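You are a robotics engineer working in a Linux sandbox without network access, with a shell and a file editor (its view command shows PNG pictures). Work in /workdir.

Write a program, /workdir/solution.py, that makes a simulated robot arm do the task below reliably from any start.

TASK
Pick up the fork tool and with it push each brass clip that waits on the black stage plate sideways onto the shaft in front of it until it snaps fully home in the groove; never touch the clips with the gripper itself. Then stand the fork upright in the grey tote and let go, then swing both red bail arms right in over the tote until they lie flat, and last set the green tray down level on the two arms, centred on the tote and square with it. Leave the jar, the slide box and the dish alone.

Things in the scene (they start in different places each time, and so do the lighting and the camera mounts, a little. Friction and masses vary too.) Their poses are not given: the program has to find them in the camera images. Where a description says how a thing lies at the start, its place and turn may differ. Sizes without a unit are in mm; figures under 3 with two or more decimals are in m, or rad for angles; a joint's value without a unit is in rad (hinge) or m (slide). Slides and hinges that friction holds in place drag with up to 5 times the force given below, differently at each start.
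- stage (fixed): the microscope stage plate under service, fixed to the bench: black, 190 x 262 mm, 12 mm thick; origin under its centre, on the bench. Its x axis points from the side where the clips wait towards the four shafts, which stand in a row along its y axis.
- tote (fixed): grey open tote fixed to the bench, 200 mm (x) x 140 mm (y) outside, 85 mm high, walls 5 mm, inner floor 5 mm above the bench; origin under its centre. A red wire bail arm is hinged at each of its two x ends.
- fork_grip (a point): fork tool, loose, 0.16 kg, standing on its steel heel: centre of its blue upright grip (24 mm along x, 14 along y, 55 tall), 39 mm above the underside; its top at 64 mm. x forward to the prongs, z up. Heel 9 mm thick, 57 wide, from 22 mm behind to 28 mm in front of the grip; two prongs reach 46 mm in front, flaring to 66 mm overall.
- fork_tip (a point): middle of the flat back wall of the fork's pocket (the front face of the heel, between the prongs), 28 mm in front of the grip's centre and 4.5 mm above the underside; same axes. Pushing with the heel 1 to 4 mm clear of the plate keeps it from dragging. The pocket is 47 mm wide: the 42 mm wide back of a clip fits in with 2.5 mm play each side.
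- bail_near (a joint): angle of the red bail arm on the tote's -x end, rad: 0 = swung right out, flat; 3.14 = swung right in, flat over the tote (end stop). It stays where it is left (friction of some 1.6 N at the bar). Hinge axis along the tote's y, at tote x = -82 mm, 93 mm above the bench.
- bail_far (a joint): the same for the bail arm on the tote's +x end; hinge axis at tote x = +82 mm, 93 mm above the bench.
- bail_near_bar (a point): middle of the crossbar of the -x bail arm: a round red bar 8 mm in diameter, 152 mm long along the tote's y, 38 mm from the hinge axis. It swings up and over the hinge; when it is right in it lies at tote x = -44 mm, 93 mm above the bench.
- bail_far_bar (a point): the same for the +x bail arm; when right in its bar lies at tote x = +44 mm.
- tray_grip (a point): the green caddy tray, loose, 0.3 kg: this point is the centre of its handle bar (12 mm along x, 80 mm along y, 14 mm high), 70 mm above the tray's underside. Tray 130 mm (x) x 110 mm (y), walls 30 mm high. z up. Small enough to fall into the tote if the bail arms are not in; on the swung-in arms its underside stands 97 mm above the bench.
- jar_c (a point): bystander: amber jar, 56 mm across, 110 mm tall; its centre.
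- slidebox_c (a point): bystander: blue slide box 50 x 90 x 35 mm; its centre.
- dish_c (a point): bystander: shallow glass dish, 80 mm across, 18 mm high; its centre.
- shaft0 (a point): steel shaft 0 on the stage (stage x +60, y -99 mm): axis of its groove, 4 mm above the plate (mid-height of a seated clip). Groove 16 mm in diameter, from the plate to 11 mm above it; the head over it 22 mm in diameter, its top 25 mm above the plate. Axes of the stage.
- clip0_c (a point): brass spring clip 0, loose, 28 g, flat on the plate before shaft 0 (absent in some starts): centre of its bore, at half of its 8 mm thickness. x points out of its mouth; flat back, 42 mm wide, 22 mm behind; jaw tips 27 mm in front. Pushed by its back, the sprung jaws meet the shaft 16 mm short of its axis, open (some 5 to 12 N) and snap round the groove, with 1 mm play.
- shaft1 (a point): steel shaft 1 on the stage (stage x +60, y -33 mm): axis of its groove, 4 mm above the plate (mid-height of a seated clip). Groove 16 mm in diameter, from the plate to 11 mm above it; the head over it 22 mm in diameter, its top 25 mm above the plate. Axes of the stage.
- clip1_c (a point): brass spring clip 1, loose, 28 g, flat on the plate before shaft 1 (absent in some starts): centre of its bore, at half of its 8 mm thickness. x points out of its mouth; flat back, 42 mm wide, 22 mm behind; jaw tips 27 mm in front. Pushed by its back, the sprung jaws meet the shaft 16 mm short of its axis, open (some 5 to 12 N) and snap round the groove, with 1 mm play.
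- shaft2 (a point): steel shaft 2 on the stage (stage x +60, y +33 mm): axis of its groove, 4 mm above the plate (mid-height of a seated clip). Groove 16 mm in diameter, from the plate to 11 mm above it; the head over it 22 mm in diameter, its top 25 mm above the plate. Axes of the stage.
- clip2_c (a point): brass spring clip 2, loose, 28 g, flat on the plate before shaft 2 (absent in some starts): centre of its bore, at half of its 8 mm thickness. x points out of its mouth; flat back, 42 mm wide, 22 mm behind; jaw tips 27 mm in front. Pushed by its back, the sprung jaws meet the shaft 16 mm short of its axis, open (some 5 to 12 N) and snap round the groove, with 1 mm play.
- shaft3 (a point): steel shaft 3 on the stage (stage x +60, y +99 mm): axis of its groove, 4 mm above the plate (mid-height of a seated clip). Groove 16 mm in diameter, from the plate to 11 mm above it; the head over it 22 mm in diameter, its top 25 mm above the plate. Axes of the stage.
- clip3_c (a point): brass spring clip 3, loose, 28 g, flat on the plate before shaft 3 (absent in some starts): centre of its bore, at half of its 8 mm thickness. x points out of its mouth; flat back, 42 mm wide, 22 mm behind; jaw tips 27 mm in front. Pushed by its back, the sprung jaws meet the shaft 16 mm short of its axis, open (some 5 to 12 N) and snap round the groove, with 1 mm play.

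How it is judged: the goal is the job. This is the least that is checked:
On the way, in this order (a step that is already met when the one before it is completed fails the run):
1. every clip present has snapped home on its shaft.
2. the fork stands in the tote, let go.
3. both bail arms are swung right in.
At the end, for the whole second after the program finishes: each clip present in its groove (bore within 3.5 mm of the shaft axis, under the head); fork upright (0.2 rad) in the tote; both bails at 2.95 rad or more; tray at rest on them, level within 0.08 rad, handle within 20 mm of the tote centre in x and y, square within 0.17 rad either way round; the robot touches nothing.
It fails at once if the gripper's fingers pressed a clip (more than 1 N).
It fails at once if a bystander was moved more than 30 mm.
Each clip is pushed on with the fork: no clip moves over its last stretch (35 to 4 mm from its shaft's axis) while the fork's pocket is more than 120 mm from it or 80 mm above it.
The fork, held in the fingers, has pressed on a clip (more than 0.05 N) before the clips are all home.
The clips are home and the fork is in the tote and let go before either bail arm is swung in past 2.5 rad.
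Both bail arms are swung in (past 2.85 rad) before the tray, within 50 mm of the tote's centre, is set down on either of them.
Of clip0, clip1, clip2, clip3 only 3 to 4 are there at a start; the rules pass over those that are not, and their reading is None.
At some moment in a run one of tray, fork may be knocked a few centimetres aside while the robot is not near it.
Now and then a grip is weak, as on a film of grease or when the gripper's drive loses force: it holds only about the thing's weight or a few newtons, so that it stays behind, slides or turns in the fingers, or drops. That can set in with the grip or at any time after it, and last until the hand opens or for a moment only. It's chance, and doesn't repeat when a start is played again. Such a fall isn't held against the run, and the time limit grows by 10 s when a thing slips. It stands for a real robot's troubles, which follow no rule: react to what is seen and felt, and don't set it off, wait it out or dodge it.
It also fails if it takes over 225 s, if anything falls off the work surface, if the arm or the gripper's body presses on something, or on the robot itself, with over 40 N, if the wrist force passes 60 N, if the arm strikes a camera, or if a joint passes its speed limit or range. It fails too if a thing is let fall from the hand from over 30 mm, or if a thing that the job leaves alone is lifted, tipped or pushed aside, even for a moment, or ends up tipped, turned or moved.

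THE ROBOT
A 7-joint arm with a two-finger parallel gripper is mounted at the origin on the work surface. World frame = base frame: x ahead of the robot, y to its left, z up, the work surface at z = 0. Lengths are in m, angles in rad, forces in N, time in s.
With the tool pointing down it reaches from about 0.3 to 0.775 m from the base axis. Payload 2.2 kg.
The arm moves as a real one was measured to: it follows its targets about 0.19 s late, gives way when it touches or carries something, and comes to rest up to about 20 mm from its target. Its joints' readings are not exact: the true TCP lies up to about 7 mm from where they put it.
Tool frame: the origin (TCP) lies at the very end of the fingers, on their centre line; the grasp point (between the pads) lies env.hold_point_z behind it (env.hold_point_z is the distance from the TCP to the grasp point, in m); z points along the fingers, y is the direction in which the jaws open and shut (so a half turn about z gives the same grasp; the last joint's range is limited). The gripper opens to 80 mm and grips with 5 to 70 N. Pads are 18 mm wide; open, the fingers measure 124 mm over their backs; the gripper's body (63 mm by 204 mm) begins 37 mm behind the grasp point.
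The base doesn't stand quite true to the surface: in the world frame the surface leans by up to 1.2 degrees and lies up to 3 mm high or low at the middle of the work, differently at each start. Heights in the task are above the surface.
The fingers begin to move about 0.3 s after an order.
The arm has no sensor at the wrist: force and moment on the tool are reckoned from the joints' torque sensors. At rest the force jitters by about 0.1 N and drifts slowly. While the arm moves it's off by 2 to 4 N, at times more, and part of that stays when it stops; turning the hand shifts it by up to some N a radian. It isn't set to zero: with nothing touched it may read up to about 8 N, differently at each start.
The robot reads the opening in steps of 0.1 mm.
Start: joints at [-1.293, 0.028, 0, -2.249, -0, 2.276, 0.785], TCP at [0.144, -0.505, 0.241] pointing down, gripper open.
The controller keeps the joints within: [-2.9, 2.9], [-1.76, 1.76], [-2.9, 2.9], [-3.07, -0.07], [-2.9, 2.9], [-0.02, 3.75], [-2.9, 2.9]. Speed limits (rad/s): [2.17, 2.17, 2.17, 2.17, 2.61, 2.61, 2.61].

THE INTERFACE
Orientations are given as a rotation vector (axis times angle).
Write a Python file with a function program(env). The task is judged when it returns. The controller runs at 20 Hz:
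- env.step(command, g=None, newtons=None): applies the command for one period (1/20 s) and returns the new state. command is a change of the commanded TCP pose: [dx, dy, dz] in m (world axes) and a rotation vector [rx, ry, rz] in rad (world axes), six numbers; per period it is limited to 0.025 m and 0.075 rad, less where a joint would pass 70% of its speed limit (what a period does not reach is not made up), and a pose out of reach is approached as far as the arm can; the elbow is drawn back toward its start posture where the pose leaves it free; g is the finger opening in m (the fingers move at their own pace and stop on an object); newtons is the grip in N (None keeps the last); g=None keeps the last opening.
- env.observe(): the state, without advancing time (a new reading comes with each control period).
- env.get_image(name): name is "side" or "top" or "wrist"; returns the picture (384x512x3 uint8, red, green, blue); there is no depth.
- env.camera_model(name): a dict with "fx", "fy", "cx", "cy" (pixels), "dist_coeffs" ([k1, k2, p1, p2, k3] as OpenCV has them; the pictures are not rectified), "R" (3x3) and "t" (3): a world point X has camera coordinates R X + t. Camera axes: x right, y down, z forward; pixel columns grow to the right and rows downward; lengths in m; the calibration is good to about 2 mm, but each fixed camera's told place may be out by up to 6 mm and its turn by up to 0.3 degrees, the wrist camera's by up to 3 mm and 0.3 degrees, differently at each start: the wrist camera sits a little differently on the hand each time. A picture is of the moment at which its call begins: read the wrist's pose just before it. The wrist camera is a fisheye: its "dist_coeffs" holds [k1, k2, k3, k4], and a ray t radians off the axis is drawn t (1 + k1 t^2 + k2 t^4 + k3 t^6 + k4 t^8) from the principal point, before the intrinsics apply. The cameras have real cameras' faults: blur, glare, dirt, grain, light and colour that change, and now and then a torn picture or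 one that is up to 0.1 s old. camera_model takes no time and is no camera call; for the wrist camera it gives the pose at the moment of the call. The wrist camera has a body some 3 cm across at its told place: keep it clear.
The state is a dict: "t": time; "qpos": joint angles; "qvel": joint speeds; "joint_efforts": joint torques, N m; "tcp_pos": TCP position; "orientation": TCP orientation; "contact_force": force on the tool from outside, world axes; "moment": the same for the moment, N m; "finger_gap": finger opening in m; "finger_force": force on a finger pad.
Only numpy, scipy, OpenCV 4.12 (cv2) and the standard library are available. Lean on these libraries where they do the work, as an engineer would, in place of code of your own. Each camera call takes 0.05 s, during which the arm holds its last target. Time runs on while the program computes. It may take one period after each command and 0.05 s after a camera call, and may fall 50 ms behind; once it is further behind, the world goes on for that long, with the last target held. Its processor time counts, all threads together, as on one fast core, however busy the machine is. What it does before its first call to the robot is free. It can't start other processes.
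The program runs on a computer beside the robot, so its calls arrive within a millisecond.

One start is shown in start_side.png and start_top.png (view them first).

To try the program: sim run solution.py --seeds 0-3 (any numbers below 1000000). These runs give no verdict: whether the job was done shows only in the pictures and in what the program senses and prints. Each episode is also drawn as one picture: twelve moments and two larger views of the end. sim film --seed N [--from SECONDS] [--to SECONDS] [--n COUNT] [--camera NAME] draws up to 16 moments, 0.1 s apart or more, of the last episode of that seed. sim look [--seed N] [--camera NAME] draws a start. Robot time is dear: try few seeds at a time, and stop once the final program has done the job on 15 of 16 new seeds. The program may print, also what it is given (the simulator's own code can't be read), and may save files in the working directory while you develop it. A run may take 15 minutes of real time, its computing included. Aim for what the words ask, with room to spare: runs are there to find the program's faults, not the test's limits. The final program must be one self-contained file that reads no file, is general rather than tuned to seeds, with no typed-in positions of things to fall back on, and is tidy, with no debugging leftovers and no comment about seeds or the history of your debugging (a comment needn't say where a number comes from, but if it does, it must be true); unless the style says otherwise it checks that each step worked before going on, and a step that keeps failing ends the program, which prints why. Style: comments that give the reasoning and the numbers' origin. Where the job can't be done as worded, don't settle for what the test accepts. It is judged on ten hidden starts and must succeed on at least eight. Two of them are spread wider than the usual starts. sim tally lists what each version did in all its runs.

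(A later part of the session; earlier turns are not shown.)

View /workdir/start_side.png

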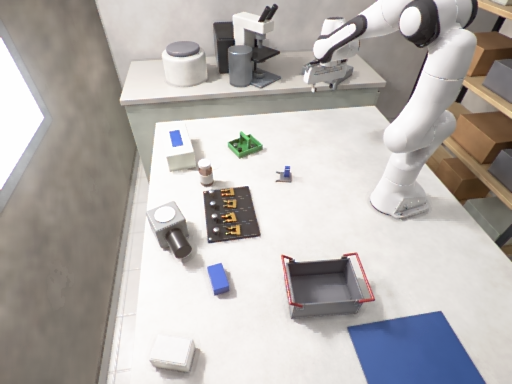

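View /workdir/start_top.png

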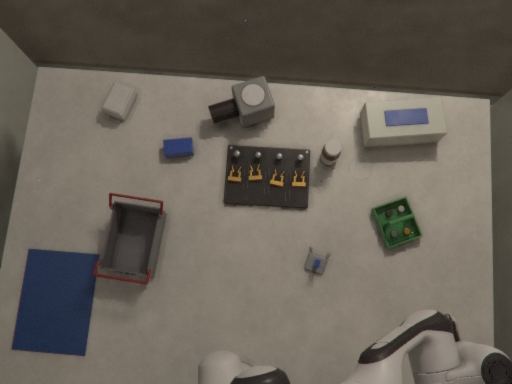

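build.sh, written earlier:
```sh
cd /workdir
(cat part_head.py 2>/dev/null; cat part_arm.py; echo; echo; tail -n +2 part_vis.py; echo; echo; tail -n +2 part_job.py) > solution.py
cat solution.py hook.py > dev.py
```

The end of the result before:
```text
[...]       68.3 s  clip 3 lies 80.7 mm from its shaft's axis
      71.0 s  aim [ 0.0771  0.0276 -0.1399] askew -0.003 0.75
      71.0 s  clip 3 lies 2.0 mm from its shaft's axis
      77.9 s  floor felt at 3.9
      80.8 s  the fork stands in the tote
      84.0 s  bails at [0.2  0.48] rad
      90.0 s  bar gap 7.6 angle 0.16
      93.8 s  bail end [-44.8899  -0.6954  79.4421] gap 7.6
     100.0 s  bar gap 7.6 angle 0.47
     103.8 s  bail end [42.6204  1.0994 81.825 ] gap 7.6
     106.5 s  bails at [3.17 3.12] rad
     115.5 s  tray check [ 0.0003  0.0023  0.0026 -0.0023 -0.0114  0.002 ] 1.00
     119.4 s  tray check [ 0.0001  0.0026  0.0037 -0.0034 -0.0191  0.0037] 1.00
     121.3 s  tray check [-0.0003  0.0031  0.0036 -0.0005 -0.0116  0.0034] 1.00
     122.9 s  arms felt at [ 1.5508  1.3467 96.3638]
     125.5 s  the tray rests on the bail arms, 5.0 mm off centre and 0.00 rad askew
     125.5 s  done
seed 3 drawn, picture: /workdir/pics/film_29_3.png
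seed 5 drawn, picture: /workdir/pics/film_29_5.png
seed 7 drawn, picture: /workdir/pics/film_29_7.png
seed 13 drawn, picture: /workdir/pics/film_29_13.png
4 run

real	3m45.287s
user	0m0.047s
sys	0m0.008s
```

```bash
cd /workdir && cat build.sh && cat part_arm.py && cat part_vis.py
```

```bash
cd /workdir && cat part_job.py | head -420
```

```bash
cd /workdir && cat part_job.py | tail -n +421; cat hook.py; cat show.py; sim tally
```

```text
cd /workdir
(cat part_head.py 2>/dev/null; cat part_arm.py; echo; echo; tail -n +2 part_vis.py; echo; echo; tail -n +2 part_job.py) > solution.py
cat solution.py hook.py > dev.py
import numpy as np
import cv2
from scipy.ndimage import map_coordinates
from scipy.optimize import least_squares
from scipy.spatial.transform import Rotation

MM = 1e-3
DT = 0.05


class Failure(Exception):
    """A step that cannot be made to work; the program ends and prints the reason."""


class Slip(Exception):
    """The thing in the hand has moved in the fingers or has left them."""


# ---------------------------------------------------------------- poses (4x4 matrices)

def pose(x=0.0, y=0.0, z=0.0, yaw=0.0, pitch=0.0, roll=0.0):
    T = np.eye(4)
    T[:3, :3] = Rotation.from_euler("ZYX", [yaw, pitch, roll]).as_matrix()
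    T[:3, 3] = x, y, z
    return T


def apply(T, points):
    return np.asarray(points) @ T[:3, :3].T + T[:3, 3]


def yaw_of(T):
    return np.arctan2(T[1, 0], T[0, 0])


def wrap(angle):
    return (angle + np.pi) % (2 * np.pi) - np.pi


def difference(A, B):
    """Shift and rotation vector, in world axes, that take pose B to pose A."""
    return np.r_[A[:3, 3] - B[:3, 3], Rotation.from_matrix(A[:3, :3] @ B[:3, :3].T).as_rotvec()]


def shifted(T, d):
    """Pose T after a shift (3 numbers) or a shift and a turn (6), in world axes."""
    T = T.copy()
    T[:3, 3] += d[:3]
    if len(d) == 6:
        T[:3, :3] = Rotation.from_rotvec(d[3:]).as_matrix() @ T[:3, :3]
    return T


def hand(x=0.0, y=0.0, z=0.0, yaw=0.0):
    """Pose of the tool pointing down; yaw is the heading of its x axis, the camera's side."""
    return pose(x, y, z, yaw, roll=np.pi)


inv = np.linalg.inv


# ---------------------------------------------------------------- the arm

class Arm:
    """Makes the measured TCP follow a reference pose.

    Logged moves fit a spring to the commanded pose (joint springs plus a Cartesian one) with dry
    friction in each joint, which alone leaves the TCP some 5 mm and 0.03 rad short. So the command
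    is the reference plus a PI term plus the spring stretch that overcomes most of the friction.
    """

    # Franka Panda's modified DH table (a, d, alpha); it reproduces the TCP that the robot reports.
    DH = [(0, .333, 0), (0, 0, -1), (0, .316, 1), (.0825, 0, 1), (-.0825, .384, -1), (0, 0, 1), (.088, 0, 1)]
    K_JOINT = np.diag([50., 57, 55, 32, 40, 37, 14])
    K_TOOL = np.diag([400., 400, 400, 7, 7, 7])
    D_JOINT = np.diag([5, 10.8, 5, 7.1, 3, 2.2, 1])
    D_TOOL = np.diag([37, 37, 37, 4, 8.6, 2])
    FRICTION = np.array([.3, 1.3, .2, 1.05, .2, 1.05, .32])
    KP, KI, V0, LAM, CAP, LAG, ACC, TD, DS = 1.05, 1.5, .012, 4.5, 2, .02, .003, .075, .82
    WINDUP = np.array([.03, .03, .03, .1, .1, .1])

    def __init__(self, env):
        self.env = env
        self.state = env.observe()
        self.ref = self.tcp
        self.command = self.tcp
        self.integral = np.zeros(6)
        self.forces = [self.state["contact_force"]]
        self.opening, self.newtons = None, None
        self.watch = None           # called every period while something is carried

    @property
    def tcp(self):
        T = np.eye(4)
        T[:3, :3] = Rotation.from_rotvec(self.state["orientation"]).as_matrix()
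        T[:3, 3] = self.state["tcp_pos"]
        return T

    @property
    def gap(self):
        return self.state["finger_gap"]

    def force(self, periods=2):
        return np.mean(self.forces[-periods:], axis=0)

    def jacobian(self):
        T, axes, origins = np.eye(4), [], []
        for (a, d, quarter), q in zip(self.DH, self.state["qpos"]):
            ca, sa, c, s = 1 - abs(quarter), quarter, np.cos(q), np.sin(q)
            T = T @ [[c, -s, 0, a], [s * ca, c * ca, -sa, -d * sa], [s * sa, c * sa, ca, d * ca], [0, 0, 0, 1]]
            axes.append(T[:3, 2])
            origins.append(T[:3, 3])
        axes = np.array(axes)
        return np.vstack([np.cross(axes, self.state["tcp_pos"] - np.array(origins)).T, axes.T])

    def step(self, ref=None, soft=False, rate=np.zeros(6), lead=np.zeros(6), push=np.zeros(6)):
        """One period. lead is the reference's coming velocity. soft holds the integral still, so that
        no force builds up against something that guides the hand."""
        if ref is not None:
            self.ref = ref
        error = difference(self.ref, self.tcp)
        if not soft:
            # Errors in fast moves are lag, not offsets: cap what the integral takes in.
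            cap = np.array([3 * MM] * 3 + [.02] * 3) * self.CAP / 3
            self.integral = np.clip(self.integral + self.KI * DT * np.clip(error, -cap, cap), -self.WINDUP, self.WINDUP)
        J = self.jacobian()
        J_inverse = np.linalg.pinv(J)
        error = error + self.TD * (rate - J @ self.state["qvel"])
        torque = (self.DS * (self.D_JOINT + J.T @ self.D_TOOL @ J) @ J_inverse @ lead
                  + self.FRICTION * np.tanh(J_inverse @ (lead + self.LAM * error) / self.V0))
        stretch = J @ np.linalg.solve(self.K_JOINT + J.T @ self.K_TOOL @ J, torque)
        goal = shifted(self.ref, self.LAG * lead + self.ACC * push + self.KP * error + self.integral + stretch)
        d = difference(goal, self.command)
        d /= max(1.0, np.linalg.norm(d[:3]) / .024, np.linalg.norm(d[3:]) / .07)
        self.command = shifted(self.command, d)
        self.state = self.env.step(d, self.opening, self.newtons)
        self.forces = self.forces[-19:] + [self.state["contact_force"]]
        if self.watch:
            self.watch()

    def follow(self, poses, stop=None, soft=False):
        """Tracks one pose per period; returns True if stop() ended the move early."""
        poses = [self.ref] + list(poses)
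        rates = np.array([difference(b, a) / DT for a, b in zip(poses, poses[1:])] + [np.zeros(6)] * 4)
        for i, ref in enumerate(poses):
            # Velocity and acceleration are taken two periods ahead, which covers the arm's dead time.
            self.step(ref, soft, rates[i], rates[i + 2], (rates[i + 3] - rates[i + 1]) / (2 * DT))
            if stop and stop():
                return True
        return False

    def move(self, goal, speed=.3, stop=None, soft=False):
        """Straight move with a trapezoidal speed profile. The hand turns the way that does not wind
        up the last joint: its yaw stays between -2.2 and 4.1 rad from the arm's own heading."""
        start = self.ref
        turn = unwound(goal) - unwound(start)
        rest = difference(pose(yaw=-turn) @ goal, start)[3:]
        shift = goal[:3, 3] - start[:3, 3]
        cruise = max(np.linalg.norm(shift) / speed, abs(turn) / .9, np.linalg.norm(rest) / .5, DT)
        ramp = min(.2 + speed, max(cruise, .25))
        rate = np.convolve(np.ones(int(np.ceil(cruise / DT))), np.ones(int(np.ceil(ramp / DT))))
        path = [shifted(shifted(start, np.r_[0, 0, 0, rest * s]), np.r_[shift * s, 0, 0, turn * s])
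                for s in np.cumsum(rate) / rate.sum()]
        return self.follow(path, stop, soft)

    def settle(self, tolerance=1 * MM, seconds=1.5):
        """Holds the reference until the hand is on it and still."""
        good = 0
        for _ in range(int(seconds / DT)):
            before = self.tcp
            self.step()
            error, moved = difference(self.ref, self.tcp), difference(self.tcp, before)
            # Turns count by what they do 60 mm from the TCP, about where the fork's heel is.
            on = max(np.linalg.norm(error[:3]), .06 * np.linalg.norm(error[3:])) < tolerance
            still = max(np.linalg.norm(moved[:3]), .15 * np.linalg.norm(moved[3:])) < .25 * MM
            good = good + 1 if on and still else 0
            if good == 2:
                break

    def wait(self, seconds, soft=True):
        for _ in range(round(seconds / DT)):
            self.step(soft=soft)

    def fingers(self, opening, newtons=None, wait=True):
        self.opening, self.newtons = opening, newtons
        if wait:
            self.wait(.45)
            for _ in range(30):
                gap = self.gap
                self.wait(2 * DT)
                if abs(self.gap - gap) < .25 * MM:
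                    break


def unwound(T):
    """Yaw of a tool pose, on the branch that the last joint's range allows (it is 0.785 rad
    from the arm's heading with that joint at zero)."""
    middle = np.arctan2(T[1, 3], T[0, 3]) + np.pi / 4
    return middle + wrap(yaw_of(T) - middle)
from part_arm import *
# ---------------------------------------------------------------- pictures

# How much a white-balanced pixel looks like each material.
COLOURS = {
    "green": lambda r, g, b: g - np.maximum(r, b),
    "red": lambda r, g, b: r - g - np.abs(g - b),
    "blue": lambda r, g, b: b - (r + g) / 2,
    "brass": lambda r, g, b: np.minimum(r, g) - b,
    "clip": lambda r, g, b: np.minimum(r, g) - .6 * b,      # brass, or brass that glare has bleached
    "light": lambda r, g, b: (r + g + b) / 3,
    "dark": lambda r, g, b: -(r + g + b) / 3,
}


class View:
    """A picture taken at rest, with its camera's calibration."""

    def __init__(self, frames, model, fisheye, tcp=None):
        # The median of three frames outvotes a torn or an old one and lessens the grain.
        a, b, c = frames
        image = np.maximum(np.minimum(a, b), np.minimum(np.maximum(a, b), c)).astype(np.float32)
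        # Most of every picture is grey or white, so its median colour is that of the light.
        self.image = image / np.median(image[::4, ::4].reshape(-1, 3), axis=0).astype(np.float32)
        self.R, self.t = np.array(model["R"]), np.array(model["t"])
        self.focal, self.centre = np.array([model["fx"], model["fy"]]), np.array([model["cx"], model["cy"]])
        self.k, self.fisheye, self.tcp = np.array(model["dist_coeffs"]), fisheye, tcp
        self.eye = -self.R.T @ self.t
        self.maps = {}
        self.screens = []       # (shape, pose) of things that stand in front of others

    def map(self, colour):
        if colour not in self.maps:
            self.maps[colour] = cv2.GaussianBlur(COLOURS[colour](*cv2.split(self.image)), (0, 0), .7)
        return self.maps[colour]

    def project(self, points):
        """Pixels of an array of world points, of any shape."""
        p = points @ self.R.T + self.t
        k = self.k
        if self.fisheye:    # written out, because cv2.fisheye folds rays past 90 degrees back into the picture
            r = np.hypot(p[..., :1], p[..., 1:2]) + 1e-12
            t = np.arctan2(r, p[..., 2:])
            return p[..., :2] / r * t * np.polyval([k[3], k[2], k[1], k[0], 1], t * t) * self.focal + self.centre
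        K = np.array([[self.focal[0], 0, self.centre[0]], [0, self.focal[1], self.centre[1]], [0, 0, 1]])
        pixels = cv2.projectPoints(p.reshape(-1, 3), np.zeros(3), np.zeros(3), K, k)[0]
        return pixels.reshape(p.shape[:-1] + (2,))

    def sample(self, colour, pixels):
        return map_coordinates(self.map(colour), [pixels[..., 1], pixels[..., 0]], order=1, mode="nearest")

    def plan(self, colour, frame, half_x, half_y, cell):
        """The colour map as seen square-on in the x-y plane of a frame: x down the rows, y along them."""
        x, y = np.arange(-half_x, half_x + cell / 2, cell), np.arange(-half_y, half_y + cell / 2, cell)
        points = apply(frame, np.stack(np.broadcast_arrays(x[:, None], y, 0.0), axis=-1))
        return self.sample(colour, self.project(points)), points

    def hidden(self, points, own):
        """Which of a shape's world points lie behind some other known thing."""
        hidden = np.zeros(len(points), bool)
        for shape, T in self.screens:
            if shape is not own:
                hidden |= shape.blocks(apply(inv(T), self.eye), apply(inv(T), points), .97)
        return hidden


# ---------------------------------------------------------------- shapes

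class Shape:
    """A rigid thing made of boxes, each given in mm as (x, y, z ranges[, turn about its own middle]).
    Its edges may be rounded; keep picks the edge points that are to be matched in pictures."""

    def __init__(self, boxes, spacing, keep=lambda point: True, rounding=0.0):
        self.rounding = rounding * MM
        self.poses = [pose(*(np.mean(b[:3], axis=1) * MM), *b[3:]) for b in boxes]
        self.halves = [np.ptp(b[:3], axis=1) * MM / 2 for b in boxes]
        self.inverses = [inv(T) for T in self.poses]
        rows = []       # a point on an edge, the edge's direction, and the normals of its two faces
        for T, half in zip(self.poses, self.halves):
            half = half - self.rounding
            for a, b, c in ((0, 1, 2), (1, 2, 0), (2, 0, 1)):
                n = max(1, int(2 * half[a] / (spacing * MM)))
                for along in (np.arange(n) + .5) / n * 2 - 1:
                    for sb, sc in ((1, 1), (1, -1), (-1, 1), (-1, -1)):
                        u, v, w = T[:3, a], sb * T[:3, b], sc * T[:3, c]
                        rows.append((T[:3, 3] + along * half[a] * u + half[b] * v + half[c] * w, u, v, w))
        rows = [row for row in rows if keep(row[0] / MM)]
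        self.points, self.tangents, self.face1, self.face2 = np.array(rows).transpose(1, 0, 2)

    def blocks(self, eye, points, reach=1.0):
        """Whether the rays from the eye meet a box within reach times the way to each point."""
        hit = np.zeros(len(points), bool)
        for T, half in zip(self.inverses, self.halves):
            origin = apply(T, eye)
            rays = apply(T, points) - origin + 1e-12
            a, b = (-half - origin) / rays, (half - origin) / rays
            near, far = np.minimum(a, b).max(axis=1), np.maximum(a, b).min(axis=1)
            hit |= (near < far) & (far > 0) & (near < reach)
        return hit

    def distance(self, points):
        """Signed distance of each point from the shape."""
        each = []
        for T, half in zip(self.inverses, self.halves):
            beyond = np.abs(apply(T, points)) - half
            each.append(np.linalg.norm(np.maximum(beyond, 0), axis=-1) + np.minimum(beyond.max(axis=-1), 0))
        return np.min(each, axis=0)

    def outline(self, eye):
        """Points of the silhouette seen from the eye, and unit vectors pointing out of it."""
        rays = self.points - eye
        on = np.sum(rays * self.face1, axis=1) * np.sum(rays * self.face2, axis=1) < 0
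        out = np.cross(rays[on], self.tangents[on])
        out *= np.sign(np.sum(out * (self.face1 + self.face2)[on], axis=1, keepdims=True))
        out /= np.linalg.norm(out, axis=1, keepdims=True)
        points = self.points[on] + self.rounding * out
        free = ~self.blocks(eye, points + 1.5 * MM * out + self.rounding * out / 2, np.inf)
        return points[free], self.tangents[on][free], out[free]


class Rods:
    """Round rods of one radius, each given by its two ends; all in mm."""

    def __init__(self, rods, radius, spacing):
        rows = []
        for a, b in np.array(rods) * MM:
            length = np.linalg.norm(b - a)
            rows += [(p, (b - a) / length) for p in np.linspace(a, b, int(length / (spacing * MM)))]
        self.points, self.tangents = np.array(rows).transpose(1, 0, 2)
        self.radius = radius * MM

    def outline(self, eye):
        out = np.cross(self.points - eye, self.tangents)
        out = np.vstack([out, -out])
        out /= np.linalg.norm(out, axis=1, keepdims=True)
        return np.tile(self.points, (2, 1)) + self.radius * out, np.tile(self.tangents, (2, 1)), out


class Discs:
    """Level discs of one radius, seen from above; centres and radius in mm."""

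    def __init__(self, centres, radius):
        angles = np.tile(np.linspace(0, 2 * np.pi, 40, endpoint=False), len(centres))
        self.out = np.c_[np.cos(angles), np.sin(angles), 0 * angles]
        self.points = (np.repeat(centres, 40, axis=0) + radius * self.out) * MM

    def outline(self, eye):
        return self.points, np.cross([0, 0, 1], self.out), self.out


def mirrored(boxes):
    """The boxes and their mirror images in y."""
    return boxes + [(b[0], (-b[1][1], -b[1][0]), b[2], *(-a for a in b[3:])) for b in boxes]


# Sizes are the task's; what it does not give was measured in squared-up wrist pictures.
PLATE = Shape([((-95, 95), (-131, 131), (0, 12))], 7, rounding=3.5)
LANES = np.array([-99, -33, 33, 99]) * MM
SHAFT_X, PLATE_TOP = 60 * MM, 12 * MM
HEADS = Shape([((49, 71), (y - 11, y + 11), (23, 37)) for y in LANES / MM], 50)
HEAD_TOPS = Discs([(60, y, 36) for y in LANES / MM], 11)
# Only a clip's top face shows, as its sides mirror the black plate.
CLIP = Shape([((-22, -9), (-21, 21), (7.5, 8))]
             + mirrored([((-9, 10), (9.5, 17), (7.5, 8)), ((5, 27.5), (8.5, 13), (7.5, 8), .36)]), 2.5)
GRIP_BOX = ((-12, 12), (-7, 7), (10, 64))
GRIP = Shape([GRIP_BOX], 2.5, rounding=3)
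GRIP_ENDS = Shape([GRIP_BOX], 1.5, rounding=3, keep=lambda p: abs(p[2] - 37) > 23.9)
# The same goes for the fork's heel. The grip is among its boxes only to hide what lies behind it.
FORK_BOXES = [GRIP_BOX, ((-22, 28), (-28.5, 28.5), (8.5, 9))] + mirrored([((28, 34), (23.5, 28.5), (8.5, 9)),
                                                                          ((33.5, 46.5), (26.7, 31.3), (8.5, 9), .5)])
HEEL = Shape(FORK_BOXES, 2.5, keep=lambda p: p[2] < 9.1 and max(abs(p[0]) - 5, abs(p[1])) > 8)
PRONGS = Shape(FORK_BOXES, 2, keep=lambda p: p[0] > 33)
TRAY = Shape([((-65, 65), (-55, 55), (0, 30)), ((-6, 6), (-40, 40), (63, 77))], 5)
TOTE = Shape([((-100, 100), (-70, 70), (0, 85))], 8)
BAIL = Rods([((38, -70, 0), (38, 70, 0)), ((8, 76, 0), (32, 76, 0)), ((8, -76, 0), (32, -76, 0))], 3.7, 4)

# The hand, in the tool frame: all of its body and the camera, the part of the body that hides things
# from the camera, and the clean inner edges of the open finger pads.
HAND_BODY = Shape([((-31.5, 31.5), (-102, 102), (-140, -46)), ((69, 100), (-38, -7), (-110, -79)),
                   ((-12, 12), (-50, 50), (-46, 0))], 500)
HAND_SCREEN = Shape([((-22, 22), (-104, 104), (-130, -52))], 500)
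FINGER = Shape([((-10, 10), (-5, 7), (-19, 1)), ((-12, 12), (-3, 18), (-55, -19))], 500)
PADS = Shape(mirrored([((-8, 8), (41.3, 52), (-17.5, -1)), ((-5, 5), (39.8, 41.3), (-14, -4))]), 1.2,
             keep=lambda p: abs(p[1]) < 48)
# Where that outline of the pads fits on average over 16 starts; a start's own camera error comes on top.
PADS_MEAN_FIT = np.array([-3.06, 0, -.33]) * MM


# ---------------------------------------------------------------- fitting shapes to pictures

def edges(view, shape, T, colour):
    """The visible outline of a shape at pose T: its points, their pixels and outward pixel normals."""
    points, tangents, out = shape.outline(apply(inv(T), view.eye))
    world = apply(T, [points, points + MM * tangents, points + MM * out])
    pixels, along, across = view.project(world)
    normals = (along - pixels) @ [[0, 1], [-1, 0]]
    normals *= np.sign(np.sum(normals * (across - pixels), axis=1, keepdims=True))
    normals /= np.linalg.norm(normals, axis=1, keepdims=True) + 1e-12
    seen = np.all((pixels > 3) & (pixels < (508, 380)), axis=1) & ~view.hidden(world[0], shape)
    return points[seen], pixels[seen], normals[seen]


def fall(view, colour, pixels, normals, offsets):
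    """How steeply the colour fades outward at the given offsets along each normal.
    "any" takes a change of brightness either way: steel mirrors whatever is round it."""
    line = pixels[:, None] + normals[:, None] * np.asarray(offsets)[:, None]
    half = .6 * normals[:, None]
    name = "light" if colour == "any" else colour
    drop = view.sample(name, line - half) - view.sample(name, line + half)
    return np.abs(drop) if colour == "any" else drop


def contrast(views, parts):
    """Mean edge strength along the outlines: a score for telling rough poses apart."""
    total = 0.0
    for view in views:
        for shape, T, colour in parts:
            _, pixels, normals = edges(view, shape, T, colour)
            if len(pixels):
                total += np.mean(np.sqrt(np.maximum(fall(view, colour, pixels, normals, [-.7, 0, .7]).max(axis=1), 0)))
    return total


def fit(views, parts, start, spread, reaches=(8, 4, 2, 2), bloom=.3):
    """Moves the parameters of parts(p), a list of (shape, pose, colour), until the outlines lie on the
    pictures' edges. spread is how far each parameter may be expected to lie from start; reaches are the
    search distances in pixels. Returns the parameters and, for each part, the share of its outline
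    that ended on an edge."""
    start, spread = np.array(start, float), np.array(spread, float)
    n = len(start)
    # Blur and blooming make a thing look fatter or thinner all round: one more unknown for each part.
    u = np.zeros(n + len(parts(start)))
    for reach in reaches:
        offsets = np.arange(-reach - .5, reach + 1, .5)
        matches = []
        for view in views:
            for i, (shape, T, colour) in enumerate(parts(start + spread * u[:n])):
                points, pixels, normals = edges(view, shape, T, colour)
                if len(points) < 4:
                    continue
                drop = fall(view, colour, pixels, normals, offsets)
                best = 1 + np.argmax((drop * (1 - .4 * (offsets / reach) ** 2))[:, 1:-1], axis=1)
                a, b, c = (drop[np.arange(len(best)), best + j] for j in (-1, 0, 1))
                offset = offsets[best] + np.clip(.25 * (a - c) / np.minimum(a - 2 * b + c, -1e-6), -.5, .5)
                # An edge counts fully once it is half as strong as the outline's better ones; grain gives 0.01.
                weight = np.clip(b / max(.5 * np.percentile(b, 75), .03), 0, 1) ** 2
                matches.append((view, i, points, pixels + normals * offset[:, None], normals, weight))
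        if not matches:
            return start, np.zeros(len(parts(start)))

        def misses(u):
            now = parts(start + spread * u[:n])
            return [np.sum((view.project(apply(now[i][1], points)) - target) * normals, axis=1) + bloom * u[n + i]
                    for view, i, points, target, normals, _ in matches]

        def cost(u):
            # Cauchy loss on the edges, so that shadows and hidden stretches lose their pull.
            r, scale = np.concatenate(misses(u)), reach / 3
            return np.r_[weights * scale * np.sign(r) * np.sqrt(np.log1p((r / scale) ** 2)), u]

        weights = np.concatenate([m[-1] for m in matches])
        u = least_squares(cost, u, ftol=1e-3, max_nfev=6).x
    hits = [[] for _ in parts(start)]
    for miss, (_, i, *_, weight) in zip(misses(u), matches):
        hits[i].extend((np.abs(miss) < 1) & (weight > .3))
    return start + spread * u[:n], np.array([np.mean(h) if h else 0.0 for h in hits])


def best_match(plan, draw, half, cell, yaws):
    """Slides and turns a template over a plan; draw(x, y) gives its value at points of its own frame.
    Returns the best score at each cell and the yaw that gave it."""
    a = np.arange(-round(half / cell), round(half / cell) + 1) * cell
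    x, y = np.meshgrid(a, a, indexing="ij")
    padded = cv2.copyMakeBorder(plan.astype(np.float32), *[len(a) // 2] * 4, cv2.BORDER_REPLICATE)
    scores = []
    for yaw in yaws:
        c, s = np.cos(yaw), np.sin(yaw)
        template = cv2.GaussianBlur(draw((c * x + s * y) / MM, (c * y - s * x) / MM).astype(np.float32), (0, 0), 1)
        scores.append(cv2.matchTemplate(padded, template / np.abs(template).sum(), cv2.TM_CCORR))
    return np.max(scores, axis=0), np.asarray(yaws)[np.argmax(scores, axis=0)]


def block(x, y, half_x, half_y):
    return (np.abs(x) <= half_x) & (np.abs(y) <= half_y)


def against(inside, around):
    """Template that scores the mean inside a figure less the mean in the band around it."""
    around = around & ~inside
    return inside / inside.sum() - around / around.sum()


# ---------------------------------------------------------------- the overhead look

BENCH = pose(.52, 0, 0)     # middle of the area that the fixed cameras' pictures are searched in
CELL = 4 * MM


def overhead(view, colour, height):
    """Plan of all the bench the arm can reach, with broad tints of the light taken out."""
    plan, points = view.plan(colour, shifted(BENCH, [0, 0, height]), .34, .68, CELL)
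    if colour != "dark":
        plan = cv2.morphologyEx(np.maximum(plan, 0), cv2.MORPH_TOPHAT, np.ones((45, 45)))
    return plan, points


def peak(score, yaws, points):
    i = np.unravel_index(np.argmax(score), score.shape)
    return pose(*points[i][:2], 0, yaws[i]), score[i]


def rough_stage(view):
    """A dark plate with a row of brass across its middle."""
    dark, points = overhead(view, "dark", 12 * MM)
    score, yaws = best_match(dark, lambda x, y: against(block(x, y, 95, 131), block(x, y, 111, 147)),
                             .185, CELL, np.radians(np.arange(-88, 90, 4)))
    brass = cv2.blur(overhead(view, "brass", 20 * MM)[0], (35, 61))
    return peak(score * np.minimum(brass / brass.max(), .6), yaws, points)[0]


def rough_tote(view):
    """Two red bars, 152 mm long and, swung out, 200 to 240 mm apart, with their side arms."""
    red, points = overhead(view, "red", 105 * MM)
    score, yaws = best_match(
        red, lambda x, y: against(block(np.abs(x) - 112, y, 12, 80) | block(np.abs(x) - 97, np.abs(y) - 76, 15, 6),
                                          block(x, y, 140, 96)), .17, CELL, np.radians(np.arange(-88, 90, 4)))
    return peak(score, yaws, points)[0]


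def rough_tray(view, height=0.0):
    green, points = overhead(view, "green", height + 25 * MM)
    score, yaws = best_match(green, lambda x, y: against(block(x, y, 65, 55), block(x, y, 81, 71)),
                             .11, CELL, np.radians(np.arange(-85, 91, 5)))
    return peak(score, yaws, points)


def rough_forks(view):
    """Places of small, lone patches of blue, the likeliest first. The slide box and other blue
    things are large, so they have more blue close by."""
    blue, points = overhead(view, "blue", 50 * MM)
    ring = np.zeros((25, 25), np.uint8)
    cv2.circle(ring, (12, 12), 10, 1, 2)
    score = cv2.blur(blue, (4, 4)) - cv2.dilate(cv2.blur(blue, (3, 3)), ring)
    found = []
    for _ in range(3):
        i = np.unravel_index(np.argmax(score), score.shape)
        found.append((points[i][:2], score[i]))
        cv2.circle(score, (int(i[1]), int(i[0])), 12, -1, -1)
    return found
```

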